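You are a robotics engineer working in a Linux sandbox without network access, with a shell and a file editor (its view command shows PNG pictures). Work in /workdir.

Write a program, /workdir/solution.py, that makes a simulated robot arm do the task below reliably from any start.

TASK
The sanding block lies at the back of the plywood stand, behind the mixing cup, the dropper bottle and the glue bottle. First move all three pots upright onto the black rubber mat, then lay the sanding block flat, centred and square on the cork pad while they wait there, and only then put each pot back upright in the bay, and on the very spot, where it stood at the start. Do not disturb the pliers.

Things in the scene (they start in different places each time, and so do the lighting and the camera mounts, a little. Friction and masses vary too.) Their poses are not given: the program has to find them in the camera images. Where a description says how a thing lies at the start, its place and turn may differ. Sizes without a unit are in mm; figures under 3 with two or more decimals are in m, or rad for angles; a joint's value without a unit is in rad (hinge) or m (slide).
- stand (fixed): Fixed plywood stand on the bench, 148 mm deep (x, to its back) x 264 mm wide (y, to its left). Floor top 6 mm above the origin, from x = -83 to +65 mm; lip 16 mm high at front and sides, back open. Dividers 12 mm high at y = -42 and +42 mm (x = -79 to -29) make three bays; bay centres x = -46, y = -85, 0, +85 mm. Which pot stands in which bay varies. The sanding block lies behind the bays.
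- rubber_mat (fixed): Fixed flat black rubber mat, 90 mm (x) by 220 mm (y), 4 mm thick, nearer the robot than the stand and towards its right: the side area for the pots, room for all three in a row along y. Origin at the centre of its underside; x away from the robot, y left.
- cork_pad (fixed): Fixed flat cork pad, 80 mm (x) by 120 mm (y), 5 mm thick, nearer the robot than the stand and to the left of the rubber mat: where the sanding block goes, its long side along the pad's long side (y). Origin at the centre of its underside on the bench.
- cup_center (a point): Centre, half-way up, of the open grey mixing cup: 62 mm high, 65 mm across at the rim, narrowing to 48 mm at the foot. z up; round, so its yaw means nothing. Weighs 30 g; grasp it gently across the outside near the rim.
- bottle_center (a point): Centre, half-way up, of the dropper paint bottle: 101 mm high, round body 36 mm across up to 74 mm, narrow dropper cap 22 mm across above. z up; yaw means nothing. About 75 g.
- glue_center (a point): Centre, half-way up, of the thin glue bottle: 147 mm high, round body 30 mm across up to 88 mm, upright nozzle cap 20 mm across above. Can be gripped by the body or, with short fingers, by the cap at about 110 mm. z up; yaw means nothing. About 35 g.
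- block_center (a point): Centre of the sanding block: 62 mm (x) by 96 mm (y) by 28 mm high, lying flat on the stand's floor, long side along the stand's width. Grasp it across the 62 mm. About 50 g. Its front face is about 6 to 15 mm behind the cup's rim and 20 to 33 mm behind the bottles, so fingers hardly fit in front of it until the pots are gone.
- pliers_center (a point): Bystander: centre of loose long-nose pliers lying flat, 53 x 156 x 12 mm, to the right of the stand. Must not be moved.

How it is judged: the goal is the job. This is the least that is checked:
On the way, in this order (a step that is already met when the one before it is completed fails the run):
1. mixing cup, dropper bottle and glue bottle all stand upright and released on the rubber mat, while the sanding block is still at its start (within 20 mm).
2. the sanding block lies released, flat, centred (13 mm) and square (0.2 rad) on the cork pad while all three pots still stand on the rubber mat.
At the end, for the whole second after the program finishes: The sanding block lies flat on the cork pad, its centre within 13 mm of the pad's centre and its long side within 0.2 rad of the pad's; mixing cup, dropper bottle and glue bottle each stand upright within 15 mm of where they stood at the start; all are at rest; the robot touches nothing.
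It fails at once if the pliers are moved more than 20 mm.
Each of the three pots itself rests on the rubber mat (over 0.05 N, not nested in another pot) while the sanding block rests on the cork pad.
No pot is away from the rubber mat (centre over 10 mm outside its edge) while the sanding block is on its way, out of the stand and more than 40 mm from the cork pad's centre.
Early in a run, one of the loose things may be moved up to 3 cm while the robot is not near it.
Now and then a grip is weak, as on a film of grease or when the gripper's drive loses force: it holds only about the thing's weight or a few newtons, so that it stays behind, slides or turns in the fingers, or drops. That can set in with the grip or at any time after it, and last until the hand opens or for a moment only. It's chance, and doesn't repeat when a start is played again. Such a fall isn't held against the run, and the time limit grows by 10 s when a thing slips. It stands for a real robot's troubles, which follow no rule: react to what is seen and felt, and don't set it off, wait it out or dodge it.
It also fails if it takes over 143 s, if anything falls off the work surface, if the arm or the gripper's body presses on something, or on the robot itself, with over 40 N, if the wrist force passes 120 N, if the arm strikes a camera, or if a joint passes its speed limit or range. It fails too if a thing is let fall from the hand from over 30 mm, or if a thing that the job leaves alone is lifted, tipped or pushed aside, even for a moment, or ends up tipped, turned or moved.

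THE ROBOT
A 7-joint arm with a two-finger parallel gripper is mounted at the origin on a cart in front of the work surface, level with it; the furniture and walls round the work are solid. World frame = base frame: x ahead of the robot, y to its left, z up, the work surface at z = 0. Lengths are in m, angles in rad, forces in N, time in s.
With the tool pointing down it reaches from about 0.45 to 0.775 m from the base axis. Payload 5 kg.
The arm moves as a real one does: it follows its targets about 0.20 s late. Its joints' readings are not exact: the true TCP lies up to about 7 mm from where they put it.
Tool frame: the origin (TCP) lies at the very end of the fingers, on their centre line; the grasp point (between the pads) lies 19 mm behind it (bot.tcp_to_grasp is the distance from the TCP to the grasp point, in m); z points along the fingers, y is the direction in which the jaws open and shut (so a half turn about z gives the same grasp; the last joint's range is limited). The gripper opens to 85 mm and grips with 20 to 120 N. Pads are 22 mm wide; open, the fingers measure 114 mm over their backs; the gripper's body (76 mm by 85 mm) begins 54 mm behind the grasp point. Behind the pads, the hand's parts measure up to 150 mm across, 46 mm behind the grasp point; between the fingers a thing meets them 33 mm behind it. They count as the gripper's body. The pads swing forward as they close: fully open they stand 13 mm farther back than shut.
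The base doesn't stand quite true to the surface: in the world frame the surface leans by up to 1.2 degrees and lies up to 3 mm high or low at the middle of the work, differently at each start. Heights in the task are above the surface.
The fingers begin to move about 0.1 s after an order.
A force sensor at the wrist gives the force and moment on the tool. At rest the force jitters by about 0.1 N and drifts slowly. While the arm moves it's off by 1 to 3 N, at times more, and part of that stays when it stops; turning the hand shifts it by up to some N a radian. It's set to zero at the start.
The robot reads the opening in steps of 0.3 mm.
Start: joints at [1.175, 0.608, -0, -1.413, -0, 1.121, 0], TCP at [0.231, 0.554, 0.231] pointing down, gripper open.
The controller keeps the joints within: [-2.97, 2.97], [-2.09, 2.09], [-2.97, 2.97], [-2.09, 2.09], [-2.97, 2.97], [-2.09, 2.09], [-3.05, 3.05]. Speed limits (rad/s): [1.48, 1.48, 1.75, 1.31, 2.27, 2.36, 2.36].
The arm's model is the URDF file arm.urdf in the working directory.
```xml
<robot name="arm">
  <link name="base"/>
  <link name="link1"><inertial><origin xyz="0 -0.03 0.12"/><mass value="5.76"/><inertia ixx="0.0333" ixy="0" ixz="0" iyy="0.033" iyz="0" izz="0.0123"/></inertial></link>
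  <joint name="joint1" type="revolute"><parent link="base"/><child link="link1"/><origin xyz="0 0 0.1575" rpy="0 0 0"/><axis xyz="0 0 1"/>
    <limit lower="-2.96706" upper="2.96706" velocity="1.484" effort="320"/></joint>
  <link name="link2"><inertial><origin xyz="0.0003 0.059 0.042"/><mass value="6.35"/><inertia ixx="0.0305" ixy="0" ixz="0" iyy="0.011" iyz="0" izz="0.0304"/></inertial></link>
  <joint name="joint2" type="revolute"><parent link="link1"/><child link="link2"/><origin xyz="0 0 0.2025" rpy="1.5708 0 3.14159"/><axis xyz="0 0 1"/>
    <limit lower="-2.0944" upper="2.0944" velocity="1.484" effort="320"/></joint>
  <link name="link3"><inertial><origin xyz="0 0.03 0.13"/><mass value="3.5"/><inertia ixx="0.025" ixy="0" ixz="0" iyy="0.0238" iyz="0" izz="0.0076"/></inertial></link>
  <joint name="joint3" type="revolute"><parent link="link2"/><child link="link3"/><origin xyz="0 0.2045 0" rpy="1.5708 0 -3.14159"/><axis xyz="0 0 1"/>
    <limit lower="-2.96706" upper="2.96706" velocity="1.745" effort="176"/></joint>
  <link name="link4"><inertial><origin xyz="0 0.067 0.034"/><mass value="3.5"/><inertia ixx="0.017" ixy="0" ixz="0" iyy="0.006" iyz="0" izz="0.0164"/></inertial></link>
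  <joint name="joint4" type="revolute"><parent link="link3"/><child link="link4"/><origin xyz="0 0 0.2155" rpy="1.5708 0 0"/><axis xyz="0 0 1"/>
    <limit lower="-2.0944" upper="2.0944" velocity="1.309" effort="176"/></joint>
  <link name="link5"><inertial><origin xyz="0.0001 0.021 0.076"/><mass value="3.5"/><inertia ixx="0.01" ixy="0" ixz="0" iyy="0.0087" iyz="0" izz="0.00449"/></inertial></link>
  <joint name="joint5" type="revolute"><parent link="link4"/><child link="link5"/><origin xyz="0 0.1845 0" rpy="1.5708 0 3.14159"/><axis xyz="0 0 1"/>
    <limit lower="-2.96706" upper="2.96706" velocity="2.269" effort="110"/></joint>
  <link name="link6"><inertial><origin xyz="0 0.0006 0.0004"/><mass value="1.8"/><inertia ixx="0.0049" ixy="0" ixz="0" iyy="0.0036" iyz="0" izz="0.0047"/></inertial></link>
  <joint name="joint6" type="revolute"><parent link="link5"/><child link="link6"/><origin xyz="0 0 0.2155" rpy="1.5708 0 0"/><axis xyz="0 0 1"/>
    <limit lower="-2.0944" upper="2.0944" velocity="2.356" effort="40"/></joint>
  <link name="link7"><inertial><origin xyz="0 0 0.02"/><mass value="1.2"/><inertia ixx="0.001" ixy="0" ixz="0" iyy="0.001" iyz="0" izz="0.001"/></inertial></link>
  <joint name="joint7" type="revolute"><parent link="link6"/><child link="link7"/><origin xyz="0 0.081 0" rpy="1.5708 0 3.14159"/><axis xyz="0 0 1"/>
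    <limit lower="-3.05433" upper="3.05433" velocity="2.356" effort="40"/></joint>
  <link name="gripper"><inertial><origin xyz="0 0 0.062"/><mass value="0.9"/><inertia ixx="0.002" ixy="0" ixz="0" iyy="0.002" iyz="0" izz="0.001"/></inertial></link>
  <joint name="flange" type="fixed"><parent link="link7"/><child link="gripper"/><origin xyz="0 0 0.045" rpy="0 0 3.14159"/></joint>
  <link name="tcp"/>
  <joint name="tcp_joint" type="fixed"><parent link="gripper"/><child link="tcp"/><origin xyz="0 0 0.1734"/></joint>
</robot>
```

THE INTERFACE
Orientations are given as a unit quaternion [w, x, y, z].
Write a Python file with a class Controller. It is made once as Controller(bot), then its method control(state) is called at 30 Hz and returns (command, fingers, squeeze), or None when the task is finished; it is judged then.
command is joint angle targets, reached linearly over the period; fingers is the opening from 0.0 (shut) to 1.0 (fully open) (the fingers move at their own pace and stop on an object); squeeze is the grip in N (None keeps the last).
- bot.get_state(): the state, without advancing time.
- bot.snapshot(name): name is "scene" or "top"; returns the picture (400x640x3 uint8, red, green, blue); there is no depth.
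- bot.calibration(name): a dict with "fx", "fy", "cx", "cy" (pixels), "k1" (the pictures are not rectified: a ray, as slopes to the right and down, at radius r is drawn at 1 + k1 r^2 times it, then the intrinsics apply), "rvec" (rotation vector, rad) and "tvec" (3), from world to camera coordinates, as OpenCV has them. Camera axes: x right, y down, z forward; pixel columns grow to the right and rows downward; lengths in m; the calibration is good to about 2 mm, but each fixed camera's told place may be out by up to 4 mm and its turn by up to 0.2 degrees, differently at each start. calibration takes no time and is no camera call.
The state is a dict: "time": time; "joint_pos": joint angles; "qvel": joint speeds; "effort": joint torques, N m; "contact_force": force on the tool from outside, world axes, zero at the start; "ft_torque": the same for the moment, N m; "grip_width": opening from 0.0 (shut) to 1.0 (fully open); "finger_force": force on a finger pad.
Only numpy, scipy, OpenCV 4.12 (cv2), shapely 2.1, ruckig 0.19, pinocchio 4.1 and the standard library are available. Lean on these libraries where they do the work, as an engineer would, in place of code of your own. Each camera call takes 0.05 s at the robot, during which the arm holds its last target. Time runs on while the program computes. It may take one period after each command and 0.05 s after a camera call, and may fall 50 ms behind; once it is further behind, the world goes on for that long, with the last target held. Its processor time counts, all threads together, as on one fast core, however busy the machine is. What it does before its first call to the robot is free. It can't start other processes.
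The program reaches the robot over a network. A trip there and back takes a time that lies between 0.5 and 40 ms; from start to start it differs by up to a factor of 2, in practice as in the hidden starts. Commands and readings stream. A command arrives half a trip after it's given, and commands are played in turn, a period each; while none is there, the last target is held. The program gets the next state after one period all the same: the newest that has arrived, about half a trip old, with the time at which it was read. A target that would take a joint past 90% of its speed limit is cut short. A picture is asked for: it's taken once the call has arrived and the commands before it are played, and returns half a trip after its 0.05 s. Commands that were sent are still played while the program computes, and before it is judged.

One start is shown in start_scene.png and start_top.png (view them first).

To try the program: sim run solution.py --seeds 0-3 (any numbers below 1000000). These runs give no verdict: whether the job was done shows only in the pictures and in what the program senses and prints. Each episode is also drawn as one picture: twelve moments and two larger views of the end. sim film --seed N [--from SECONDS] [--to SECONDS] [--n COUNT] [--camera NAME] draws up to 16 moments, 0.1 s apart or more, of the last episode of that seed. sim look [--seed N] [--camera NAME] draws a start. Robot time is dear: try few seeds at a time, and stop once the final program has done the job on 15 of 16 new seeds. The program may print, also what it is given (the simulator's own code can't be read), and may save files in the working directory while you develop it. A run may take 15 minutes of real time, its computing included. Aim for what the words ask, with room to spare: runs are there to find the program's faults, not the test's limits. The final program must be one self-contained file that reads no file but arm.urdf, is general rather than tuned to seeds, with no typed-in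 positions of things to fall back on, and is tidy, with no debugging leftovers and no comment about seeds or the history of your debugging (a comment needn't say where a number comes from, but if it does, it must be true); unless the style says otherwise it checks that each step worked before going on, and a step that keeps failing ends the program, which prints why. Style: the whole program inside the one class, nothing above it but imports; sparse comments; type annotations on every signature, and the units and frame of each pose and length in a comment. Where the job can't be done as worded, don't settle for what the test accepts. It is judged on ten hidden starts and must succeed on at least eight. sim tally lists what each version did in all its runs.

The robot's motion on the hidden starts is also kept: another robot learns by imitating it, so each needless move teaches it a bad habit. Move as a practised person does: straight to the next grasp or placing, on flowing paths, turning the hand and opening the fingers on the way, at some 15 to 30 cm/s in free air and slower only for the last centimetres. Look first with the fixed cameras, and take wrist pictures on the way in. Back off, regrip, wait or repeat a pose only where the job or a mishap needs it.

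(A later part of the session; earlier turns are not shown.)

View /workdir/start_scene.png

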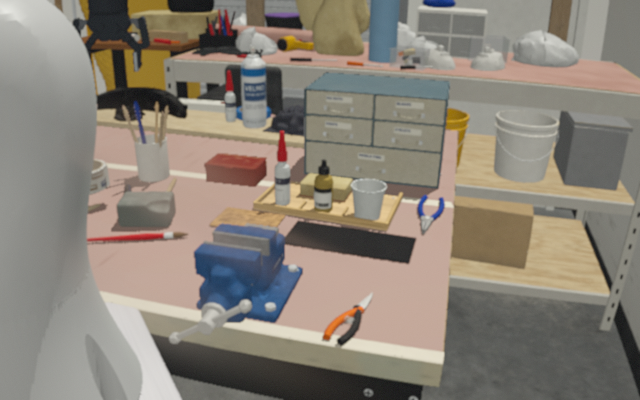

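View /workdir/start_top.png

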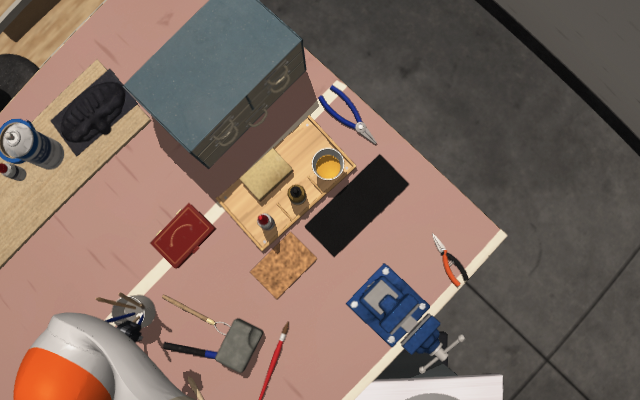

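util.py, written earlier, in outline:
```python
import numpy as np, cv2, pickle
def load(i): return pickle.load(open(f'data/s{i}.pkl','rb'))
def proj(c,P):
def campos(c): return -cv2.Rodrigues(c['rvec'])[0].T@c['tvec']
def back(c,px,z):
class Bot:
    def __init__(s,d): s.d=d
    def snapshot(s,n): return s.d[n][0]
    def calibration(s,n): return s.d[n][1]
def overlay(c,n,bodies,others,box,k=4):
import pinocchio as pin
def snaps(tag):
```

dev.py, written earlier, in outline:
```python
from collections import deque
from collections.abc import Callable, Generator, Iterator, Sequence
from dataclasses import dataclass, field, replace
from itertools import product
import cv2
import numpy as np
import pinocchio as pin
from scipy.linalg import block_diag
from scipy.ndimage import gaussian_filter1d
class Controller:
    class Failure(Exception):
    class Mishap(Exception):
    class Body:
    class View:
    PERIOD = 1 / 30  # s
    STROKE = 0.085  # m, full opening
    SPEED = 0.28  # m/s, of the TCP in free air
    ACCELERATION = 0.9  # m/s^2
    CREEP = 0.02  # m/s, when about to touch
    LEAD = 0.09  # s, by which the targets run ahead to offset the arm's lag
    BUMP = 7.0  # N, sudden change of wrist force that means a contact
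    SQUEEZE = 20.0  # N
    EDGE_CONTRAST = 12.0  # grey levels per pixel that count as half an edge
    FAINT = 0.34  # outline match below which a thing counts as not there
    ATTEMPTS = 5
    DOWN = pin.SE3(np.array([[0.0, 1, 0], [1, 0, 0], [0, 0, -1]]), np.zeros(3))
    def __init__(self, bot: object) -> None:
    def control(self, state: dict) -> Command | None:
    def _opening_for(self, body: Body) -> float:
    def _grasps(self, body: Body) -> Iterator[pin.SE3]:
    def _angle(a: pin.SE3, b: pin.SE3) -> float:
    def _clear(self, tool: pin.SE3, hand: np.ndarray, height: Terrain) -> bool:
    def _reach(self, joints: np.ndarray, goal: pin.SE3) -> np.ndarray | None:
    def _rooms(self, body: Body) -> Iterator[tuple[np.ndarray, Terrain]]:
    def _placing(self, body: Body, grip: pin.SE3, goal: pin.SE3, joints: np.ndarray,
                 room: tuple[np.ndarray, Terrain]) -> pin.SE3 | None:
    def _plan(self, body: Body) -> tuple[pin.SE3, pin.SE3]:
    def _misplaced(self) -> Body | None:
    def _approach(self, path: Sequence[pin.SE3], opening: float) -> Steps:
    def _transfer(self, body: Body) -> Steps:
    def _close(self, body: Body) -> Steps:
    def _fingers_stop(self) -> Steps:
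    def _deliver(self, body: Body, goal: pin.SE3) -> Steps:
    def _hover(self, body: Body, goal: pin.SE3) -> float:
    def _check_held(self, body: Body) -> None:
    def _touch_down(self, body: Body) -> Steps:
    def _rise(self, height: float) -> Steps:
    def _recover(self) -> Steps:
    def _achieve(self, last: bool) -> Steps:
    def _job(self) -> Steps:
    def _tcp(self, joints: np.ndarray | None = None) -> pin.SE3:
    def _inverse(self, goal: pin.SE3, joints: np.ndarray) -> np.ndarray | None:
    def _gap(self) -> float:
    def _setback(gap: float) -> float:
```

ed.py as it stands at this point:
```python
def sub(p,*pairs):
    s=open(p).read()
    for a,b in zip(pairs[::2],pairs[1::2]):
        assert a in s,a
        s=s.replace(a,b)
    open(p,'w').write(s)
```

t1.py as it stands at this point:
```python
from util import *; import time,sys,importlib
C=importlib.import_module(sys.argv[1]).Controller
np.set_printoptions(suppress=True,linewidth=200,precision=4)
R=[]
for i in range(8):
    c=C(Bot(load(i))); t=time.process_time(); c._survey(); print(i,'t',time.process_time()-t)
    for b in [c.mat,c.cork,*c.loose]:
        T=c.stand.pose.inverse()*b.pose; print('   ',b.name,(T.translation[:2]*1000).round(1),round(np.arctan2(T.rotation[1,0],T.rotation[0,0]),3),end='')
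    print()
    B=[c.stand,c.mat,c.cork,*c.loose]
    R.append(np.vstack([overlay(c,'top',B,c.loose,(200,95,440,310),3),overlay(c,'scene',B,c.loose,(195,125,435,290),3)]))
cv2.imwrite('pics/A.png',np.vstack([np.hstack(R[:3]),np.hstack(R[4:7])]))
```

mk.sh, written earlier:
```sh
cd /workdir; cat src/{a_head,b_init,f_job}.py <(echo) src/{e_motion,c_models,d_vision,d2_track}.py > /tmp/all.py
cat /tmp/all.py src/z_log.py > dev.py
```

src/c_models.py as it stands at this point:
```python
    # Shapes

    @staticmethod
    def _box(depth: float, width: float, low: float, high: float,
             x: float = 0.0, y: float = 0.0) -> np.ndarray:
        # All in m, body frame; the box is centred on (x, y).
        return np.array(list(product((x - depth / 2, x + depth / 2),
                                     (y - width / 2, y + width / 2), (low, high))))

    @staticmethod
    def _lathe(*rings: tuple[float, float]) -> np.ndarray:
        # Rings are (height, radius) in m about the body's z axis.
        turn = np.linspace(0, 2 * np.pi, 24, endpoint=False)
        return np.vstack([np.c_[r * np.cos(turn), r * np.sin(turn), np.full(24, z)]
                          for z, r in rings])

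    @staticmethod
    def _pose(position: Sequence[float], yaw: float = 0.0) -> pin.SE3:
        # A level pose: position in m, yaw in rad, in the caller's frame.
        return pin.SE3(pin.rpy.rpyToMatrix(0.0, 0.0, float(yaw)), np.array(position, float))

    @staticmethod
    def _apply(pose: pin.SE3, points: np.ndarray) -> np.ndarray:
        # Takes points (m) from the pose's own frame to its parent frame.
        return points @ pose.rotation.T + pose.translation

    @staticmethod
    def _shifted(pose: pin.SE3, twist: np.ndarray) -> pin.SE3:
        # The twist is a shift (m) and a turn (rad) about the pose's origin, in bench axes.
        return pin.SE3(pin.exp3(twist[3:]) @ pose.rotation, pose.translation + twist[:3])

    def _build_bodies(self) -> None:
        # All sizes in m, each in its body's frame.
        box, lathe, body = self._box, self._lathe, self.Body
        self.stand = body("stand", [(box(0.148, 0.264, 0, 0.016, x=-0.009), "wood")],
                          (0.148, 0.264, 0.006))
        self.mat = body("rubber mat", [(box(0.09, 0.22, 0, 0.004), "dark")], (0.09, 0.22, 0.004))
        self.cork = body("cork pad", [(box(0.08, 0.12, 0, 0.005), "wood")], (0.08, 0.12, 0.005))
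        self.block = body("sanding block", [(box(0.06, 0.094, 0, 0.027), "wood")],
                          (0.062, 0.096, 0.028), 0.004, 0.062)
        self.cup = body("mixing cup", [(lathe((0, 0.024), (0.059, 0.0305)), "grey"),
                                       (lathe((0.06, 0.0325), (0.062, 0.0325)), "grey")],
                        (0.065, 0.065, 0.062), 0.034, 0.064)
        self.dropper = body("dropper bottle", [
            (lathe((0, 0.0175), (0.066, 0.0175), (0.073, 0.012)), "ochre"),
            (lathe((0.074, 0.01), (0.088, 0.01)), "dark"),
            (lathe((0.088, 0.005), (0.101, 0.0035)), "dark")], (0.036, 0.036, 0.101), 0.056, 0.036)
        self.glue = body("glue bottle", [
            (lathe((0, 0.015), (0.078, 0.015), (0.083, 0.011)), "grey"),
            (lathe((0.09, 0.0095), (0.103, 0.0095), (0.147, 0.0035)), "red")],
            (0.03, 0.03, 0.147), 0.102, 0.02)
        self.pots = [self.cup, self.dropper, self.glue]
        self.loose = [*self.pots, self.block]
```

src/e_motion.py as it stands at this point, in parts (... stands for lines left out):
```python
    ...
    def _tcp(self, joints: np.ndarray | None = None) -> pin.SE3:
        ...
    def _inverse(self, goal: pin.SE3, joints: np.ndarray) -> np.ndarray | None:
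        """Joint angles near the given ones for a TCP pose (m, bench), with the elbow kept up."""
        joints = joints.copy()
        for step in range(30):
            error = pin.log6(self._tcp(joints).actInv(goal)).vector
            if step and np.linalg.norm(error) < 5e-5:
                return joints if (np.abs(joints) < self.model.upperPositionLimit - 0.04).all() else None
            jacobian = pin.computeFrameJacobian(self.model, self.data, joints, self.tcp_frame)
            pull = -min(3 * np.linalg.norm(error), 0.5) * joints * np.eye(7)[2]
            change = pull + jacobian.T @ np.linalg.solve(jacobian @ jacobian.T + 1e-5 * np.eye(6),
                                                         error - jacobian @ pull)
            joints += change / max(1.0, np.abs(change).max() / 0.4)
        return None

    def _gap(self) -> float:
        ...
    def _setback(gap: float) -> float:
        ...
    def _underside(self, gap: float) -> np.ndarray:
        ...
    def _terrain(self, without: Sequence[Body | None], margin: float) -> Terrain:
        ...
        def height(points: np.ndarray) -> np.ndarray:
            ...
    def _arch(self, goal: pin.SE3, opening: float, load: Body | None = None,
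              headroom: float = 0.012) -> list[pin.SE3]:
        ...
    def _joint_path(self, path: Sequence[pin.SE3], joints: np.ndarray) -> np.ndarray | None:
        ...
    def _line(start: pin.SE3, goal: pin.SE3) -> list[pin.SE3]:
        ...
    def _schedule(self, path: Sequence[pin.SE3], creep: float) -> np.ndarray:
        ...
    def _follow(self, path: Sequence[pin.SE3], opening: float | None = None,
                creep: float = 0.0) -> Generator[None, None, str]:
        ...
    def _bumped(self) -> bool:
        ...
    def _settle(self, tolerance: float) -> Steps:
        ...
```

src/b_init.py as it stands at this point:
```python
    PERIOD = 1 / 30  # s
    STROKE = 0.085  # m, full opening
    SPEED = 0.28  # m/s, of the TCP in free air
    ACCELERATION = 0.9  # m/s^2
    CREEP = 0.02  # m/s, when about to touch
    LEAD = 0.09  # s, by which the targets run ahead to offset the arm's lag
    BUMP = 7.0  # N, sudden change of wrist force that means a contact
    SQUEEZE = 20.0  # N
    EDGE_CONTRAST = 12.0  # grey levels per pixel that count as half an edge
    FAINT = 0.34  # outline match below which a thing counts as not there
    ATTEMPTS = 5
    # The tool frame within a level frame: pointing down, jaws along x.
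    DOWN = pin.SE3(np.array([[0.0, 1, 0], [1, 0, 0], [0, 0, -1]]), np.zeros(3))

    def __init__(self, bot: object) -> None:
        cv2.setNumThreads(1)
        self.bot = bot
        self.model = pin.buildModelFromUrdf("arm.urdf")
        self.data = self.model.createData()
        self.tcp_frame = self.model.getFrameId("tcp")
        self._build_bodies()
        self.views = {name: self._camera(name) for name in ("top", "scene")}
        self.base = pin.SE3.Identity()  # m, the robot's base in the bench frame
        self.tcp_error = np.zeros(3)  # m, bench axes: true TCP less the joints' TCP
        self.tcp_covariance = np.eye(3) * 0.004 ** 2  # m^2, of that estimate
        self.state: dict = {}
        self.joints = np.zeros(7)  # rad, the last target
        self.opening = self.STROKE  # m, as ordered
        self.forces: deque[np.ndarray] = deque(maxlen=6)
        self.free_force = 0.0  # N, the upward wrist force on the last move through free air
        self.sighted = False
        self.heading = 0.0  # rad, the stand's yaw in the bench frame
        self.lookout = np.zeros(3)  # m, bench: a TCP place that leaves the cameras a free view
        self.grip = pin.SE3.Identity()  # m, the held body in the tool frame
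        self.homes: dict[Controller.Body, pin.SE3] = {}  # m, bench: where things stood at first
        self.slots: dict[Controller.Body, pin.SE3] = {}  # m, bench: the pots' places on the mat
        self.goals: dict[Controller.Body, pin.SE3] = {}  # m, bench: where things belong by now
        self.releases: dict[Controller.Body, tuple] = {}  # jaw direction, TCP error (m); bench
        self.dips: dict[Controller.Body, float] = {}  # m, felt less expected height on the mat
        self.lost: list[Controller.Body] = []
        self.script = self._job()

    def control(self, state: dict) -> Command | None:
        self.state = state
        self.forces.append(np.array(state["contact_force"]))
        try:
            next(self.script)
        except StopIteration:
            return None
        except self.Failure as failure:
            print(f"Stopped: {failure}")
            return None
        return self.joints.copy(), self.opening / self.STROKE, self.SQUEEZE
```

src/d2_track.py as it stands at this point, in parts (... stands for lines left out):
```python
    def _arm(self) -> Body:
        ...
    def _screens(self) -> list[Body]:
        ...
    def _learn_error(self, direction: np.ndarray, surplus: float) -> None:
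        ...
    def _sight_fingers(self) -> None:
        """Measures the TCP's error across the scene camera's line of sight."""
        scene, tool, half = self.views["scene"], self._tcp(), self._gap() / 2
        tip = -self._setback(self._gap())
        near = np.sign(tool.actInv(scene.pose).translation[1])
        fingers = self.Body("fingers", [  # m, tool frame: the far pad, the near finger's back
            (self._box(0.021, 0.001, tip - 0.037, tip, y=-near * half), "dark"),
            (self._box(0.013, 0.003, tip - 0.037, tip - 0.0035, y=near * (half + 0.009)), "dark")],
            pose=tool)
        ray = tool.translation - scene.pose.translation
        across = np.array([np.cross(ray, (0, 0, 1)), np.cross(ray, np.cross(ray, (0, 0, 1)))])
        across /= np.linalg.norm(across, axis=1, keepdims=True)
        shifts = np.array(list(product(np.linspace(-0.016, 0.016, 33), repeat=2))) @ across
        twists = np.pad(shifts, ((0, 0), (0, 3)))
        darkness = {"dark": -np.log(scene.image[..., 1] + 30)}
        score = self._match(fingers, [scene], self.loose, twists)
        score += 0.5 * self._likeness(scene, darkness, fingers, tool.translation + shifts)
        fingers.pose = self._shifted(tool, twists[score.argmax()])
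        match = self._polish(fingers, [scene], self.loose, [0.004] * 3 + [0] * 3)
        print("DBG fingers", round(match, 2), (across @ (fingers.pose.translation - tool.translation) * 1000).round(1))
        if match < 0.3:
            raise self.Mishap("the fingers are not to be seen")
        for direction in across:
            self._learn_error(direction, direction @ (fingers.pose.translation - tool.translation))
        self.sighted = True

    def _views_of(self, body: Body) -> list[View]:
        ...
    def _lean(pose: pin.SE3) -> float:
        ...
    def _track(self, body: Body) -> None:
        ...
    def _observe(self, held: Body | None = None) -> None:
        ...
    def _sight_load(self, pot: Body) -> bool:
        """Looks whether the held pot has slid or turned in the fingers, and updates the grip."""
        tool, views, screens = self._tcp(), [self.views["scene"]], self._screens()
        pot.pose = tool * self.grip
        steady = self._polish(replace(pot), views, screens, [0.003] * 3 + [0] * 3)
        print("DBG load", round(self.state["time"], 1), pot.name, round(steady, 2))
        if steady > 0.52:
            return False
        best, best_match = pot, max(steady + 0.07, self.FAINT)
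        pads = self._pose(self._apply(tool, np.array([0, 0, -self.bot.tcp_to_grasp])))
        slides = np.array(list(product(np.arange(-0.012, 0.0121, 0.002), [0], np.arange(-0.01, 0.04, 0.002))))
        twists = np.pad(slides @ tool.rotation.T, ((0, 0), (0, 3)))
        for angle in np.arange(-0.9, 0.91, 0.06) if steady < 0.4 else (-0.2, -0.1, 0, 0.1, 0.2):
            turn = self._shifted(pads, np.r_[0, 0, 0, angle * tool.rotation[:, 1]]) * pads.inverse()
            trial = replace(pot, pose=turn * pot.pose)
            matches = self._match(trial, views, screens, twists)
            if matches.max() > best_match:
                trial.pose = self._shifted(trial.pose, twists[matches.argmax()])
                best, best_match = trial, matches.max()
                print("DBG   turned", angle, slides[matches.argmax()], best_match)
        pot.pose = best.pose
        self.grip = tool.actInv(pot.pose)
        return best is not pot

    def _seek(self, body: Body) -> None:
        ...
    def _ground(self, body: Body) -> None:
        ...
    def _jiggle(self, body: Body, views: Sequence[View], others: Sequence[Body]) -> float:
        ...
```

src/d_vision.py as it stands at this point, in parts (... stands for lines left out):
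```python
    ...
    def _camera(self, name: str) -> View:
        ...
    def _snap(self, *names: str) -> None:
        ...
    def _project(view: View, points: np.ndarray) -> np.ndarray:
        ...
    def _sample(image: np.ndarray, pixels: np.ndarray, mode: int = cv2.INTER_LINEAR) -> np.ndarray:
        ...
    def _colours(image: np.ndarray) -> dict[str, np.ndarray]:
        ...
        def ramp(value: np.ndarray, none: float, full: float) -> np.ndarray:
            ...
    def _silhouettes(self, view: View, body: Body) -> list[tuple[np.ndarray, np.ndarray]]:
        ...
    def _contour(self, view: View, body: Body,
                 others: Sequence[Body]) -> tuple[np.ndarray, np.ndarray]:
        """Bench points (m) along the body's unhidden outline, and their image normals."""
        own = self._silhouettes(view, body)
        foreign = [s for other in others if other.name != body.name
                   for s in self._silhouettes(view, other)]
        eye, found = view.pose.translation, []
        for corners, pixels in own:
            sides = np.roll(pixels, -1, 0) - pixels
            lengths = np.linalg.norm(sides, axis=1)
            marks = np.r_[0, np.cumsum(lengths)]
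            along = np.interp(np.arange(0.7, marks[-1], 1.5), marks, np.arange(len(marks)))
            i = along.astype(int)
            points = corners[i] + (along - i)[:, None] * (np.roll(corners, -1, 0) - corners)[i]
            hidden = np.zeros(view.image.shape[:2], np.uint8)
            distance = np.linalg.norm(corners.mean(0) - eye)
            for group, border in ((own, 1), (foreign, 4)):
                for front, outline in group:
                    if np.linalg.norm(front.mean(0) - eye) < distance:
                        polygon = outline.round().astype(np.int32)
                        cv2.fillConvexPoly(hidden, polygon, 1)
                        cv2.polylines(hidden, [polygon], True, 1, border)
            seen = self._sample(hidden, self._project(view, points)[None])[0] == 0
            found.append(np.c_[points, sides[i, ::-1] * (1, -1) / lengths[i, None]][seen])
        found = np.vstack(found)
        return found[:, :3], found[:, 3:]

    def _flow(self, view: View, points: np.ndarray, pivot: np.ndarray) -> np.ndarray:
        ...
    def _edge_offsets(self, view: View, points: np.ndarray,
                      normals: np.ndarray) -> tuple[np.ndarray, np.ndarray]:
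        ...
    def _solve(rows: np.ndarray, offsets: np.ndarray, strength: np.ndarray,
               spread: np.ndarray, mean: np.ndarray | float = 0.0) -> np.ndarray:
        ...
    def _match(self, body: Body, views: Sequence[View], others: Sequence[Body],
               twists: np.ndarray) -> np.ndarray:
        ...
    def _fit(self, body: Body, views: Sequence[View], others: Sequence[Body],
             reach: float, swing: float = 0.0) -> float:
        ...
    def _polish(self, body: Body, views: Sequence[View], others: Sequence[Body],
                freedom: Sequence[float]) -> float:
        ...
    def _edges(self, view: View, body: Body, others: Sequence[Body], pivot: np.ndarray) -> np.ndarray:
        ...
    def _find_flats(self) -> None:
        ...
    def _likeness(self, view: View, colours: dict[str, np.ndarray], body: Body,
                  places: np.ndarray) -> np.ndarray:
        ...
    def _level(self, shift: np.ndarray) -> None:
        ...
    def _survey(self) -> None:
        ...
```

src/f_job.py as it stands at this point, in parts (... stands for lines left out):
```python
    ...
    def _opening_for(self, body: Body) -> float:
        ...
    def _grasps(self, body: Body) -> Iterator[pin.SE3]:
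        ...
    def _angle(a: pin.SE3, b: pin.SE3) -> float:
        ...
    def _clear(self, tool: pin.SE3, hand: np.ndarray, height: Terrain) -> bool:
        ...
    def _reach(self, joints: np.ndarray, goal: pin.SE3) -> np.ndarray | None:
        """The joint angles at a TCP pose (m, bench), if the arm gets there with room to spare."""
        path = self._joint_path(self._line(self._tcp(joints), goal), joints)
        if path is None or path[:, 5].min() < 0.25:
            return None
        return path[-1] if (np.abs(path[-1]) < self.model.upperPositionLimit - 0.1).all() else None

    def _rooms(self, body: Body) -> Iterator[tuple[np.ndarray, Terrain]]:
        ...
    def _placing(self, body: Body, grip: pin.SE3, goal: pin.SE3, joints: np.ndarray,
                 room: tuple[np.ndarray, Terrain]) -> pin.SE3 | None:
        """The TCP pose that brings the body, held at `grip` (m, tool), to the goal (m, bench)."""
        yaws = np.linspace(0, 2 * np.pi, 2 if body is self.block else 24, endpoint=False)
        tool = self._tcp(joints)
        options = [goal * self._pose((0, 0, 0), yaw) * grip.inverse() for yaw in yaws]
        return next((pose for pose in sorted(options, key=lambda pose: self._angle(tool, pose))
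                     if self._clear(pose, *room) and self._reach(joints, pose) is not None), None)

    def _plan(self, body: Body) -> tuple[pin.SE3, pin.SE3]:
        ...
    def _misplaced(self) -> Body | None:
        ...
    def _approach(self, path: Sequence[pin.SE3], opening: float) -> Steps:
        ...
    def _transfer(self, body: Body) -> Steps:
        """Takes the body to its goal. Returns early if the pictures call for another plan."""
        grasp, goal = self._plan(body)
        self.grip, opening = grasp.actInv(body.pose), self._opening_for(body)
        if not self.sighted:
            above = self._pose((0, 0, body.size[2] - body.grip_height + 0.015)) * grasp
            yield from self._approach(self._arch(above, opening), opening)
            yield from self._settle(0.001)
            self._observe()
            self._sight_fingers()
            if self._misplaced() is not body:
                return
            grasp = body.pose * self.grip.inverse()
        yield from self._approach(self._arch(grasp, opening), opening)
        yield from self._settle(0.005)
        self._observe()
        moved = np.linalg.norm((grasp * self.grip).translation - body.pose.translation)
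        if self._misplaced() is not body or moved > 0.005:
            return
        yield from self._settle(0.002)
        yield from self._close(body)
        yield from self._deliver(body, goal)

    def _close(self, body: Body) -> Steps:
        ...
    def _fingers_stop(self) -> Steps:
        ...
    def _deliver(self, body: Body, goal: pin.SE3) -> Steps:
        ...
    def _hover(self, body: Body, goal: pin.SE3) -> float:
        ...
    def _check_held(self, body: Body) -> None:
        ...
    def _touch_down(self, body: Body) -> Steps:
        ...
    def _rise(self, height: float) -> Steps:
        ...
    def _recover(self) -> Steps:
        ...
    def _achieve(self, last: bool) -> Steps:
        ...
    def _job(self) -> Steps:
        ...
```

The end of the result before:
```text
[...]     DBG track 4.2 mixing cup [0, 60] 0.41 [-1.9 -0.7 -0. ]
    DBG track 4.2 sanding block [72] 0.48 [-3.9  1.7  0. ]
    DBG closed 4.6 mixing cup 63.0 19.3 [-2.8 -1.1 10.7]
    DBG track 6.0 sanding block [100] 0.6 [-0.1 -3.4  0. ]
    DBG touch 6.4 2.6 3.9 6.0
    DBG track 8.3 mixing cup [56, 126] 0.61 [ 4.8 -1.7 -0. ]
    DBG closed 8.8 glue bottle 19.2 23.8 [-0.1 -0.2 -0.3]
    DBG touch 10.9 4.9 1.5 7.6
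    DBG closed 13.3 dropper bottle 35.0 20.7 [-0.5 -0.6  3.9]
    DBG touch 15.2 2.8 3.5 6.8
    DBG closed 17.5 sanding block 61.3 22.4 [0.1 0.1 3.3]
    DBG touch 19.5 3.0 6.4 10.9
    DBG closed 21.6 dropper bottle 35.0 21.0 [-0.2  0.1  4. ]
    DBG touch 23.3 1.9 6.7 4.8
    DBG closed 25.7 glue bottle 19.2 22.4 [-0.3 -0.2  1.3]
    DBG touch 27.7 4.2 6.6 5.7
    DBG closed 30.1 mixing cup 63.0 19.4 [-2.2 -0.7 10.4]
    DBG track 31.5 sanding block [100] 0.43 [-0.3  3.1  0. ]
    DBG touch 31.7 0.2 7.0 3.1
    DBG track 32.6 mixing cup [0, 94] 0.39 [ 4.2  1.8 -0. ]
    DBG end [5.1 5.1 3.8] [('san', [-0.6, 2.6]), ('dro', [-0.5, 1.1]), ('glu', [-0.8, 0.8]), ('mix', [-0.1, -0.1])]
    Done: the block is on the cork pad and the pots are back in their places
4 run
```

```bash
cd /workdir; cat > t6.py <<'E'
from util import *; from dev import _Base as C
R=[]
S=snaps('35095')
for i in (1,-1):
    c=restore(C,S[i]); print(c.stand.pose.actInv(c.block.pose))
    B=[c.stand,c.mat,c.cork,*c.loose]
    R.append(np.vstack([overlay(c,'top',B,c.loose,(180,65,440,310),3),overlay(c,'scene',B,c.loose,(185,105,445,290),3)]))
for hand,h in c._rooms(c.block):
    g=next(c._grasps(c.block)); P=c._apply(g,hand); b=P[:,2]<h(P)+.002; print(hand[b],h(P)[b],c._reach(c.joints,g))
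cv2.imwrite('pics/A.png',np.hstack(R))
import glob
for f in glob.glob('data/r*.snaps'):
    c=restore(C,snaps(f[6:11])[1]); print(f,c.stand.pose.translation,pin.rpy.matrixToRpy(c.stand.pose.rotation)[2].round(2),c.block.pose.translation,[(c.stand.pose.actInv(b.pose).translation[0]*1000).round() for b in c.loose])
E
python3 t6.py
```

View /workdir/pics/A.png

```text
  R =
    0.999911   -0.0133084 -1.53166e-15
   0.0133084     0.999911 -1.29433e-16
 1.53324e-15  1.09038e-16            1
  p =   0.0302382 -0.00294814       0.006

  R =
    0.999969  -0.00790873 -1.33302e-15
  0.00790873     0.999969 -2.70393e-16
 1.33512e-15  2.59842e-16            1
  p =   0.0308242 -0.00559467       0.006

[] [] [ 0.4863  0.9937  0.0266 -1.3801 -0.0338  0.7878 -1.8837]
[] [] [ 0.4863  0.9937  0.0266 -1.3801 -0.0338  0.7878 -1.8837]
[] [] [ 0.4863  0.9937  0.0266 -1.3801 -0.0338  0.7878 -1.8837]
data/r85305.snaps [ 0.5752  0.2944 -0.    ] 0.83 [0.5919 0.3243 0.006 ] [np.float64(-45.0), np.float64(-46.0), np.float64(-44.0), np.float64(33.0)]
data/r73636.snaps [0.557  0.2906 0.    ] 0.77 [0.5899 0.3035 0.006 ] [np.float64(-48.0), np.float64(-46.0), np.float64(-48.0), np.float64(33.0)]
data/r64303.snaps [0.5458 0.2776 0.    ] 0.8 [0.5579 0.3064 0.006 ] [np.float64(-50.0), np.float64(-51.0), np.float64(-51.0), np.float64(29.0)]
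data/r17828.snaps [0.5481 0.2752 0.    ] 0.73 [0.5749 0.286  0.006 ] [np.float64(-44.0), np.float64(-45.0), np.float64(-47.0), np.float64(27.0)]
data/r53875.snaps [0.5542 0.2348 0.    ] 0.71 [0.5762 0.2518 0.006 ] [np.float64(-45.0), np.float64(-45.0), np.float64(-46.0), np.float64(28.0)]
data/r39243.snaps [ 0.5592  0.2866 -0.    ] 0.72 [0.5775 0.3082 0.006 ] [np.float64(-47.0), np.float64(-49.0), np.float64(-48.0), np.float64(28.0)]
data/r53657.snaps [ 0.5598  0.273  -0.    ] 0.75 [0.5823 0.2761 0.006 ] [np.float64(-56.0), np.float64(-56.0), np.float64(-58.0), np.float64(19.0)]
data/r35095.snaps [0.5207 0.2857 0.    ] 0.83 [0.5433 0.306  0.006 ] [np.float64(-48.0), np.float64(-47.0), np.float64(-45.0), np.float64(30.0)]
data/r08198.snaps [ 0.5652  0.2981 -0.    ] 0.86 [0.5822 0.3198 0.006 ] [np.float64(-48.0), np.float64(-47.0), np.float64(-48.0), np.float64(28.0)]
data/r88811.snaps [0.5745 0.3003 0.    ] 0.7 [0.5843 0.3361 0.006 ] [np.float64(-51.0), np.float64(-47.0), np.float64(-48.0), np.float64(31.0)]
data/r28443.snaps [0.5535 0.2693 0.    ] 0.74 [0.5655 0.3022 0.006 ] [np.float64(-49.0), np.float64(-45.0), np.float64(-47.0), np.float64(31.0)]
```

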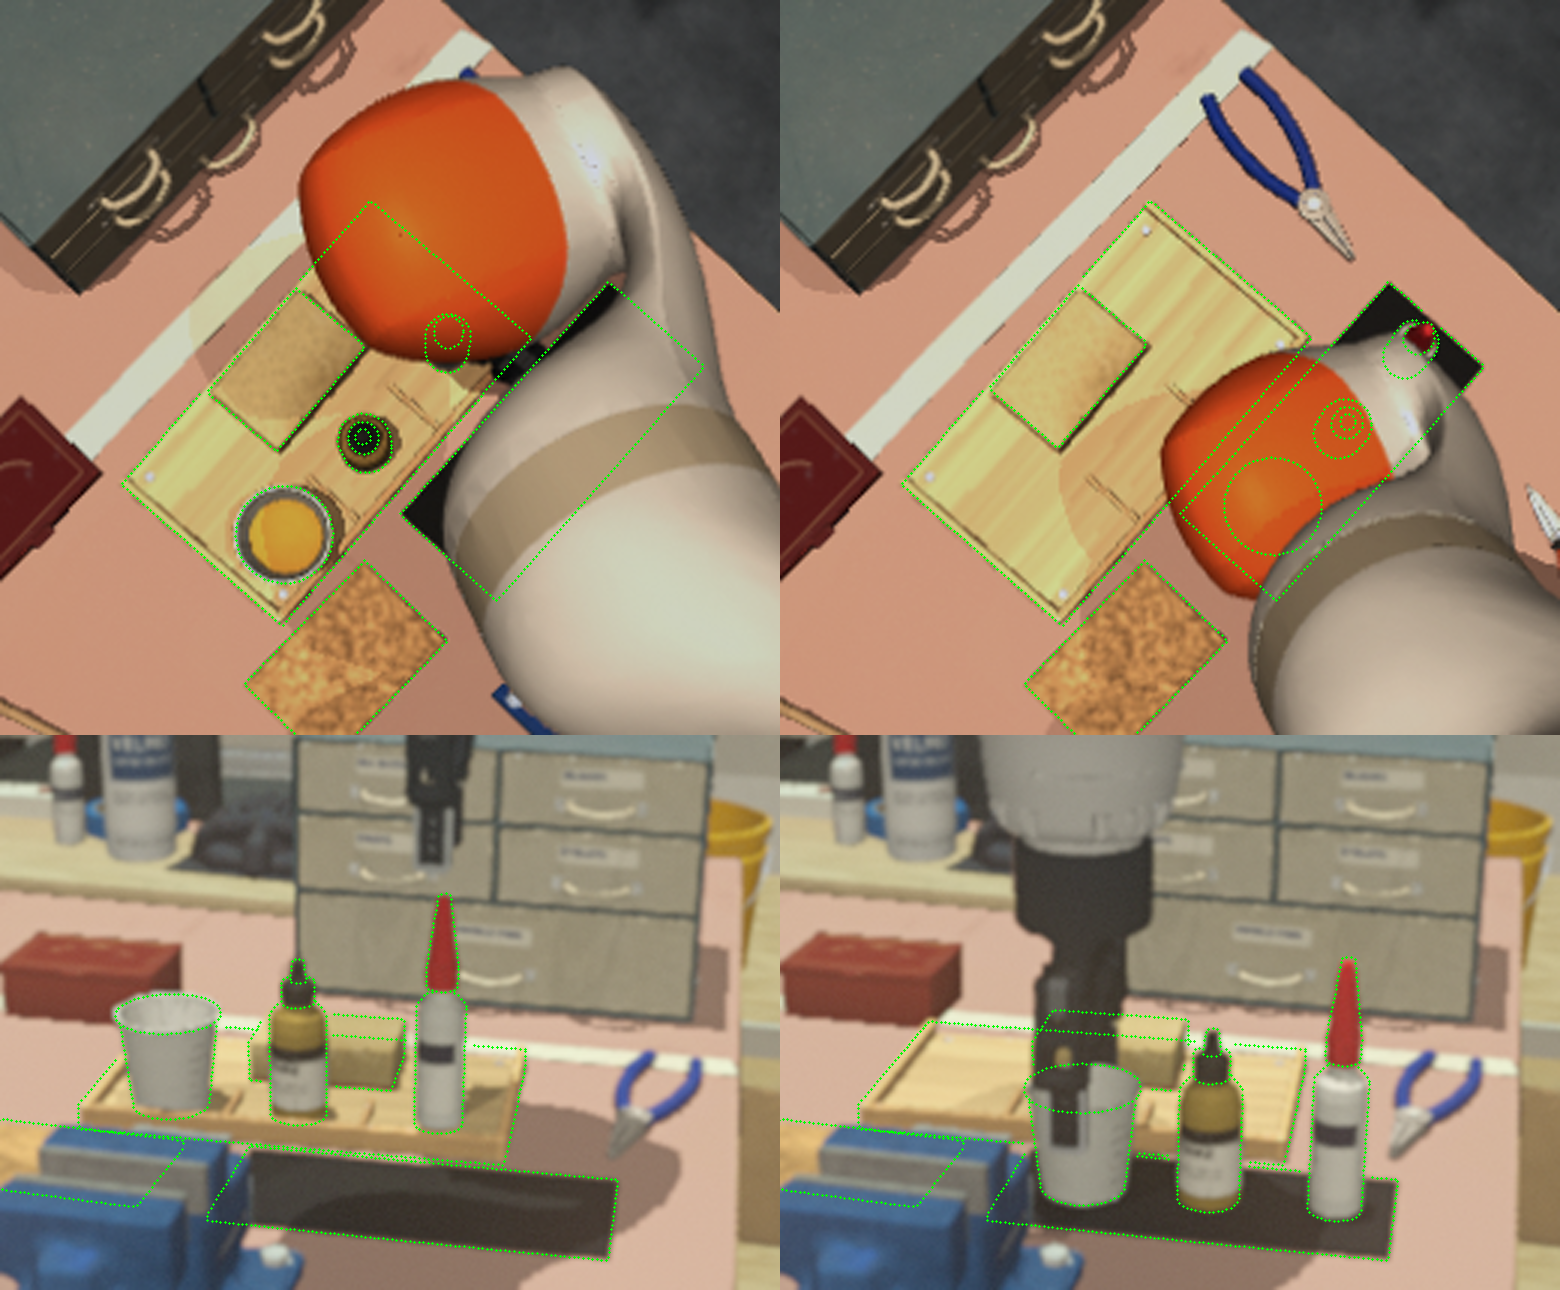

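```bash
cd /workdir; cat > t6.py <<'E'
from util import *; from dev import _Base as C
c=restore(C,snaps('35095')[-1])
for hand,h in c._rooms(c.block):
    g=c.cork.pose*c._pose((0,0,.009))*c.DOWN; P=c._apply(g,hand); b=P[:,2]<h(P)+.002; print(hand[b],h(P)[b],c._reach(c.joints,g),c._inverse(g,c.joints))
import glob
for f in glob.glob('data/r*.snaps'):
    c=restore(C,snaps(f[6:11])[1]); print(f,np.linalg.norm(c.cork.pose.translation),c.stand.pose.actInv(c.cork.pose).translation,np.linalg.norm(c.stand.pose.translation))
E
python3 t6.py
```

```text
[] [] None [ 0.6596  0.7337  0.0019 -2.0034  0.0003  0.424  -1.6806]
[] [] None [ 0.6596  0.7337  0.0019 -2.0034  0.0003  0.424  -1.6806]
[] [] None [ 0.6596  0.7337  0.0019 -2.0034  0.0003  0.424  -1.6806]
data/r85305.snaps 0.4842050665300966 [-0.1328  0.1221  0.    ] 0.6461534912959348
data/r73636.snaps 0.47601862610855955 [-0.1307  0.1159 -0.    ] 0.628250202040342
data/r64303.snaps 0.4540434934655522 [-0.1324  0.1161 -0.    ] 0.6123385728966738
data/r17828.snaps 0.46131104140576285 [-0.1316  0.1335 -0.    ] 0.6132774990630765
data/r53875.snaps 0.4478688341465528 [-0.1288  0.1246 -0.    ] 0.6019188778908666
data/r39243.snaps 0.4745917576109358 [-0.1348  0.133   0.    ] 0.6283746484505854
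data/r53657.snaps 0.45492011882953387 [-0.1427  0.1348  0.    ] 0.622850436769771
data/r35095.snaps 0.43444590780576153 [-0.1332  0.1231 -0.    ] 0.5939159816808643
data/r08198.snaps 0.47740183133332376 [-0.1326  0.1136  0.    ] 0.6390029083540647
data/r88811.snaps 0.49822990030281245 [-0.1345  0.1329 -0.    ] 0.6482885736162219
data/r28443.snaps 0.4634411908073279 [-0.1302  0.1224 -0.    ] 0.615511241395685
```

```bash
cd /workdir; python3 - <<'E'
from ed import sub
sub('src/c_models.py','0.004, 0.062','0.008, 0.062','''[(box(0.148, 0.264, 0, 0.016, x=-0.009), "wood")],
                          (0.148''','''[(np.vstack([floor, lip]), "wood")], (0.148''','''        self.stand = body''','''        floor, lip = box(0.148, 0.264, 0, 0.006, x=-0.009), box(0.004, 0.264, 0, 0.016, x=-0.081)
        self.stand = body''')
sub('src/e_motion.py','upperPositionLimit - 0.04)','upperPositionLimit - 0.025)')
sub('src/b_init.py','self.tcp_error = np.zeros(3)  #','self.tcp_error = np.array(self.USUAL_ERROR)  #','np.eye(3) * 0.004','np.eye(3) * 0.003','    ATTEMPTS','    USUAL_ERROR = (0.0, 0.006, 0.003)  # m, bench axes: the TCP error measured on average\n    ATTEMPTS')
sub('src/d2_track.py','tip - 0.037, tip, y=-near','tip - 0.038, tip - 0.001, y=-near','tip - 0.037, tip - 0.0035','tip - 0.038, tip - 0.0045',
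 'np.arange(-0.01, 0.04, 0.002)','np.arange(-0.002, 0.04, 0.002)','np.linspace(-0.016, 0.016, 33)','np.linspace(-0.014, 0.014, 29)')
sub('src/d_vision.py','''        for corners, pixels in own:
''','''        for (corners, pixels), (_, colour) in zip(own, body.parts):
''','''            distance = np.linalg.norm(corners.mean(0) - eye)
''','''            for (_, outline), (_, shade) in zip(own, body.parts):
                if shade == colour and outline is not pixels:
                    cv2.fillConvexPoly(hidden, outline.round().astype(np.int32), 1)
                    cv2.polylines(hidden, [outline.round().astype(np.int32)], True, 0, 3)
            distance = np.linalg.norm(corners.mean(0) - eye)
''')
sub('src/f_job.py','upperPositionLimit - 0.1)','upperPositionLimit - 0.045)',
'''        return next((pose for pose in sorted(options, key=lambda pose: self._angle(tool, pose))
''','''        options.sort(key=lambda pose: self._angle(tool, pose))
        # Close to the base, a slight outward lean keeps the elbow within its range.
        sideways = np.cross((0, 0, 1), goal.translation) / np.linalg.norm(goal.translation)
        options.append(self._shifted(options[0], np.r_[0, 0, 0.001, 0.04 * sideways]))
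        return next((pose for pose in options
''',
'''        yield from self._close(body)
''','''        seen = self._tcp(self.joints).actInv(body.pose).translation  # m, tool frame
        self.grip = self._pose((seen - self.grip.translation) * (1, 0, 1)) * self.grip
        yield from self._close(body)
''')
E
bash mk.sh; python3 t1.py dev 2>&1 | tail -1 >/dev/null; cp /tmp/all.py vis.py; python3 t1.py vis | cut -c1-250; sim run dev.py --seeds 8,11-17 | grep -vE "load|deliver arrived False|drawn|closed" | sed 's/DBG //' | awk '/^ *touch/{printf "%s;", $3"/"$4"/"$5; next}{print}'
```

```text
0 t 0.4987292470000001
    rubber mat [-186.6  -62.5] -0.035    cork pad [-161.2  144.1] -0.171    mixing cup [-94.4 -82.8] 0.0    dropper bottle [-78.4  87.4] 0.0    glue bottle [-84.7   5.2] 0.0    sanding block [-7.6  1. ] -0.056
1 t 0.6854526430000001
    rubber mat [-175.2  -89.5] -0.027    cork pad [-159.2  112.8] -0.011    mixing cup [-76.   -2.5] -0.0    dropper bottle [-75.4 -89.2] -0.0    glue bottle [-74.6  84.6] -0.0    sanding block [3.1 3.4] -0.034
2 t 0.6704624940000001
    rubber mat [-171.9  -68.4] -0.122    cork pad [-150.8  137.1] -0.093    mixing cup [-70.2   6.2] 0.0    dropper bottle [-75.4 -78.8] 0.0    glue bottle [-66.9  92.4] 0.0    sanding block [8.4 2.1] -0.084
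3 t 0.693471723
    rubber mat [-181.5  -90.9] -0.034    cork pad [-169.4  112.4] 0.018    mixing cup [-83.6  84. ] 0.0    dropper bottle [-83.2 -84.2] 0.0    glue bottle [-84.6  -1.1] 0.0    sanding block [ 4.  11.2] -0.002
4 t 0.6455989399999997
    rubber mat [-181.4  -81.9] -0.108    cork pad [-155.7  131.2] -0.064    mixing cup [-75.7   5.2] 0.0    dropper bottle [-83.7 -80.3] 0.0    glue bottle [-75.4  89.4] 0.0    sanding block [-2.4 -4. ] -0.065
5 t 0.6475721769999998
    rubber mat [-188.2  -86.3] -0.096    cork pad [-170.   136.4] -0.099    mixing cup [-87.9 -85.9] -0.0    dropper bottle [-84.5  88.1] -0.0    glue bottle [-87.7  -0.3] -0.0    sanding block [  3.9 -11. ] -0.0
seed 8: stopped at 27.39 s: the force at the wrist passed 120 N (27.39 s, 1.07 s of it while the program computed)
  peaks (forces smoothed over 0.04 s; joint_speed as a share of its limit): {'wrist_N': 130.86, 'joint_speed': 0.64}
  printed:
    tag 35095
    track 3.0 mixing cup [68, 90] 0.54 [-6.7 -3.2  0. ]
    track 3.0 dropper bottle [30, 102] 0.64 [-6.  -1.7 -0. ]
    track 3.0 glue bottle [0, 127] 0.58 [ 3.9  0.7 -0. ]
    track 3.0 sanding block [82] 0.57 [-21.9   3.    0. ]
    fingers 0.46 [-0.7 -2.4]
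    track 3.9 mixing cup [68, 90] 0.56 [3.1 1.  0. ]
    track 3.9 dropper bottle [33, 102] 0.64 [-5.9 -1.7 -0. ]
    track 3.9 glue bottle [0, 83] 0.47 [6.5 1.3 0. ]
    track 5.8 dropper bottle [63, 102] 0.68 [-6.1 -1.8 -0. ]
    track 5.8 sanding block [101] 0.6 [-1.2 -3.8  0. ]
4.0/2.5/7.0;    track 8.3 dropper bottle [0, 60] 0.43 [ 6.  2. -0.]
2.3/2.5/9.5;    track 12.4 mixing cup [0, 58] 0.45 [6.1 2.2 0. ]
1.9/2.9/2.5;5.4/4.1/6.4;0.2/8.1/2.7;    track 25.9 mixing cup [12, 78] 0.47 [22.3 10.4  0. ]
1.9/7.8/10.5;    bump 27.35 [-12.12187105 -25.97955058  92.95010182]
    Looking again: the hand touched something
seed 11: ran (1.76 s, 0.18 s of it while the program computed)
  peaks (forces smoothed over 0.04 s; joint_speed as a share of its limit): {'wrist_N': 0.03, 'joint_speed': 0.0}
  printed:
    tag 54374
    Stopped: the mixing cup is not to be seen in the stand
seed 12: ran (1.76 s, 0.2 s of it while the program computed)
  peaks (forces smoothed over 0.04 s; joint_speed as a share of its limit): {'wrist_N': 0.03, 'joint_speed': 0.0}
  printed:
    tag 76691
    Stopped: the sanding block is not to be seen in the stand
seed 13: ran (1.77 s, 0.18 s of it while the program computed)
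  peaks (forces smoothed over 0.04 s; joint_speed as a share of its limit): {'wrist_N': 0.02, 'joint_speed': 0.0}
  printed:
    tag 50754
    Stopped: the sanding block is not to be seen in the stand
seed 14: ran (33.17 s, 1.32 s of it while the program computed)
  peaks (forces smoothed over 0.04 s; joint_speed as a share of its limit): {'wrist_N': 30.82, 'joint_speed': 0.66}
  printed:
    tag 48598
    track 3.1 sanding block [75] 0.66 [ 0.2 -7.6  0. ]
    fingers 0.46 [-4.  -2.7]
    track 4.1 glue bottle [0, 65] 0.44 [ 3.5 -0.1  0. ]
    track 5.8 sanding block [102] 0.66 [-0.2 -3.1  0. ]
2.8/3.6/4.2;2.1/3.8/4.4;    track 14.1 sanding block [102] 0.62 [-4.2  0.5  0. ]
1.6/4.4/2.5;6.1/3.4/5.4;0.2/6.6/5.5;1.9/6.4/2.8;2.3/6.3/7.8;    end [6.1 7.9 5. ] [('san', [-1.4, -0.2]), ('mix', [0.9, 1.9]), ('dro', [-1.6, 1.1]), ('glu', [-0.1, -0.0])]
    Done: the block is on the cork pad and the pots are back in their places
seed 15: stopped at 32.55 s: the force at the wrist passed 120 N (32.55 s, 1.07 s of it while the program computed)
  peaks (forces smoothed over 0.04 s; joint_speed as a share of its limit): {'wrist_N': 144.65, 'joint_speed': 0.63}
  printed:
    tag 90682
    track 3.1 mixing cup [0, 80] 0.51 [4.5 0.4 0. ]
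    track 3.1 sanding block [76] 0.51 [-3.9  0.5  0. ]
    fingers 0.54 [-0.5 -3.3]
    track 4.0 mixing cup [0, 73] 0.48 [ 3.4  0.1 -0. ]
3.3/3.2/4.9;2.8/2.7/4.2;    track 12.4 dropper bottle [0, 58] 0.49 [ 3.   1.6 -0. ]
2.8/2.8/9.8;6.1/3.5/18.0;1.9/7.5/4.4;2.1/7.4/9.9;0.2/7.9/5.3;    track 31.9 mixing cup [0, 93] 0.49 [18.4  3.9  0. ]
    bump 32.525 [-38.88252546 -31.82308732 164.9908418 ]
    Looking again: the hand touched something
seed 16: ran (33.29 s, 0.9 s of it while the program computed)
  peaks (forces smoothed over 0.04 s; joint_speed as a share of its limit): {'wrist_N': 40.27, 'joint_speed': 0.64}
  printed:
    tag 21142
    track 3.1 glue bottle [0, 122] 0.59 [ 3.7  0.6 -0. ]
    fingers 0.45 [0.6 0.4]
    track 4.0 glue bottle [0, 81] 0.49 [ 4.8  0.8 -0. ]
3.0/3.4/5.9;2.3/3.5/8.1;1.9/4.0/4.9;    track 18.2 mixing cup [67, 99] 0.67 [-2.9 -2.5 -0. ]
5.1/4.6/16.3;0.2/7.0/2.9;1.9/6.7/2.7;2.3/6.5/8.8;    track 31.8 glue bottle [0, 122] 0.6 [ 3.7  1.6 -0. ]
    end [2.6 3.5 3. ] [('san', [-1.8, 1.1]), ('mix', [-0.5, 2.3]), ('dro', [-1.1, 0.7]), ('glu', [-0.1, -0.1])]
    Done: the block is on the cork pad and the pots are back in their places
seed 17: ran (61.17 s, 2.56 s of it while the program computed)
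  peaks (forces smoothed over 0.04 s; joint_speed as a share of its limit): {'wrist_N': 31.98, 'joint_speed': 0.65}
  printed:
    tag 14938
    track 3.2 dropper bottle [0, 104] 0.57 [ 7.8  1.3 -0. ]
    track 3.2 sanding block [94] 0.56 [-13.9   0.1   0. ]
    fingers 0.5 [-3.  -2.8]
    track 4.2 dropper bottle [0, 56] 0.49 [9.4 1.6 0. ]
    track 4.2 sanding block [89] 0.56 [0.1 3.6 0. ]
    track 6.0 sanding block [102] 0.56 [-2.5 -3.3  0. ]
4.7/1.8/8.5;    track 8.6 mixing cup [30, 89] 0.42 [-0.8 -0.5  0. ]
    track 8.6 glue bottle [0, 93] 0.51 [11.3  2.8  0. ]
2.6/1.6/8.7;    track 12.9 mixing cup [0, 59] 0.5 [14.4  4.1  0. ]
2.3/1.8/2.9;    track 17.7 mixing cup [0, 102] 0.63 [-1.  -5.5  0. ]
7.0/2.4/4.6;1.2/8.9/2.2;    track 28.2 mixing cup [28, 61] 0.37 [-0.9 -0.8 -0. ]
1.9/8.6/2.4;1.9/8.4/6.1;    track 33.6 dropper bottle [0, 107] 0.55 [14.1  3.7  0. ]
    track 34.6 dropper bottle [0, 55] 0.48 [ 6.1  0.9 -0. ]
12.0/-0.1/2.4;    track 38.8 dropper bottle [0, 107] 0.56 [15.5 -0.   0. ]
    track 39.8 dropper bottle [0, 56] 0.5 [ 5.9  0.8 -0. ]
12.4/-0.3/17.0;    track 44.0 dropper bottle [0, 107] 0.61 [18.3  0.6  0. ]
    track 45.0 dropper bottle [0, 55] 0.47 [ 5.6  0.4 -0. ]
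12.4/-0.3/15.4;    track 49.2 dropper bottle [0, 107] 0.59 [18.   0.1  0. ]
    track 50.3 dropper bottle [0, 55] 0.45 [ 5.   0.2 -0. ]
12.4/-0.3/15.6;    track 54.4 dropper bottle [0, 107] 0.58 [17.7  0.   0. ]
    track 55.5 dropper bottle [0, 55] 0.43 [ 5.1  0.2 -0. ]
12.4/-0.3/15.6;    track 59.7 dropper bottle [0, 107] 0.6 [18.2  0.2  0. ]
    Stopped: the dropper bottle does not end up where it belongs, after 5 more attempts
8 run
Traceback (most recent call last):
  File "/workdir/t1.py", line 6, in <module>
    c=C(Bot(load(i))); t=time.process_time(); c._survey(); print(i,'t',time.process_time()-t)
                                              ~~~~~~~~~^^
  File "/workdir/vis.py", line 878, in _survey
    raise self.Failure(f"the {body.name} is not to be seen in the stand")
vis.Controller.Failure: the sanding block is not to be seen in the stand
```

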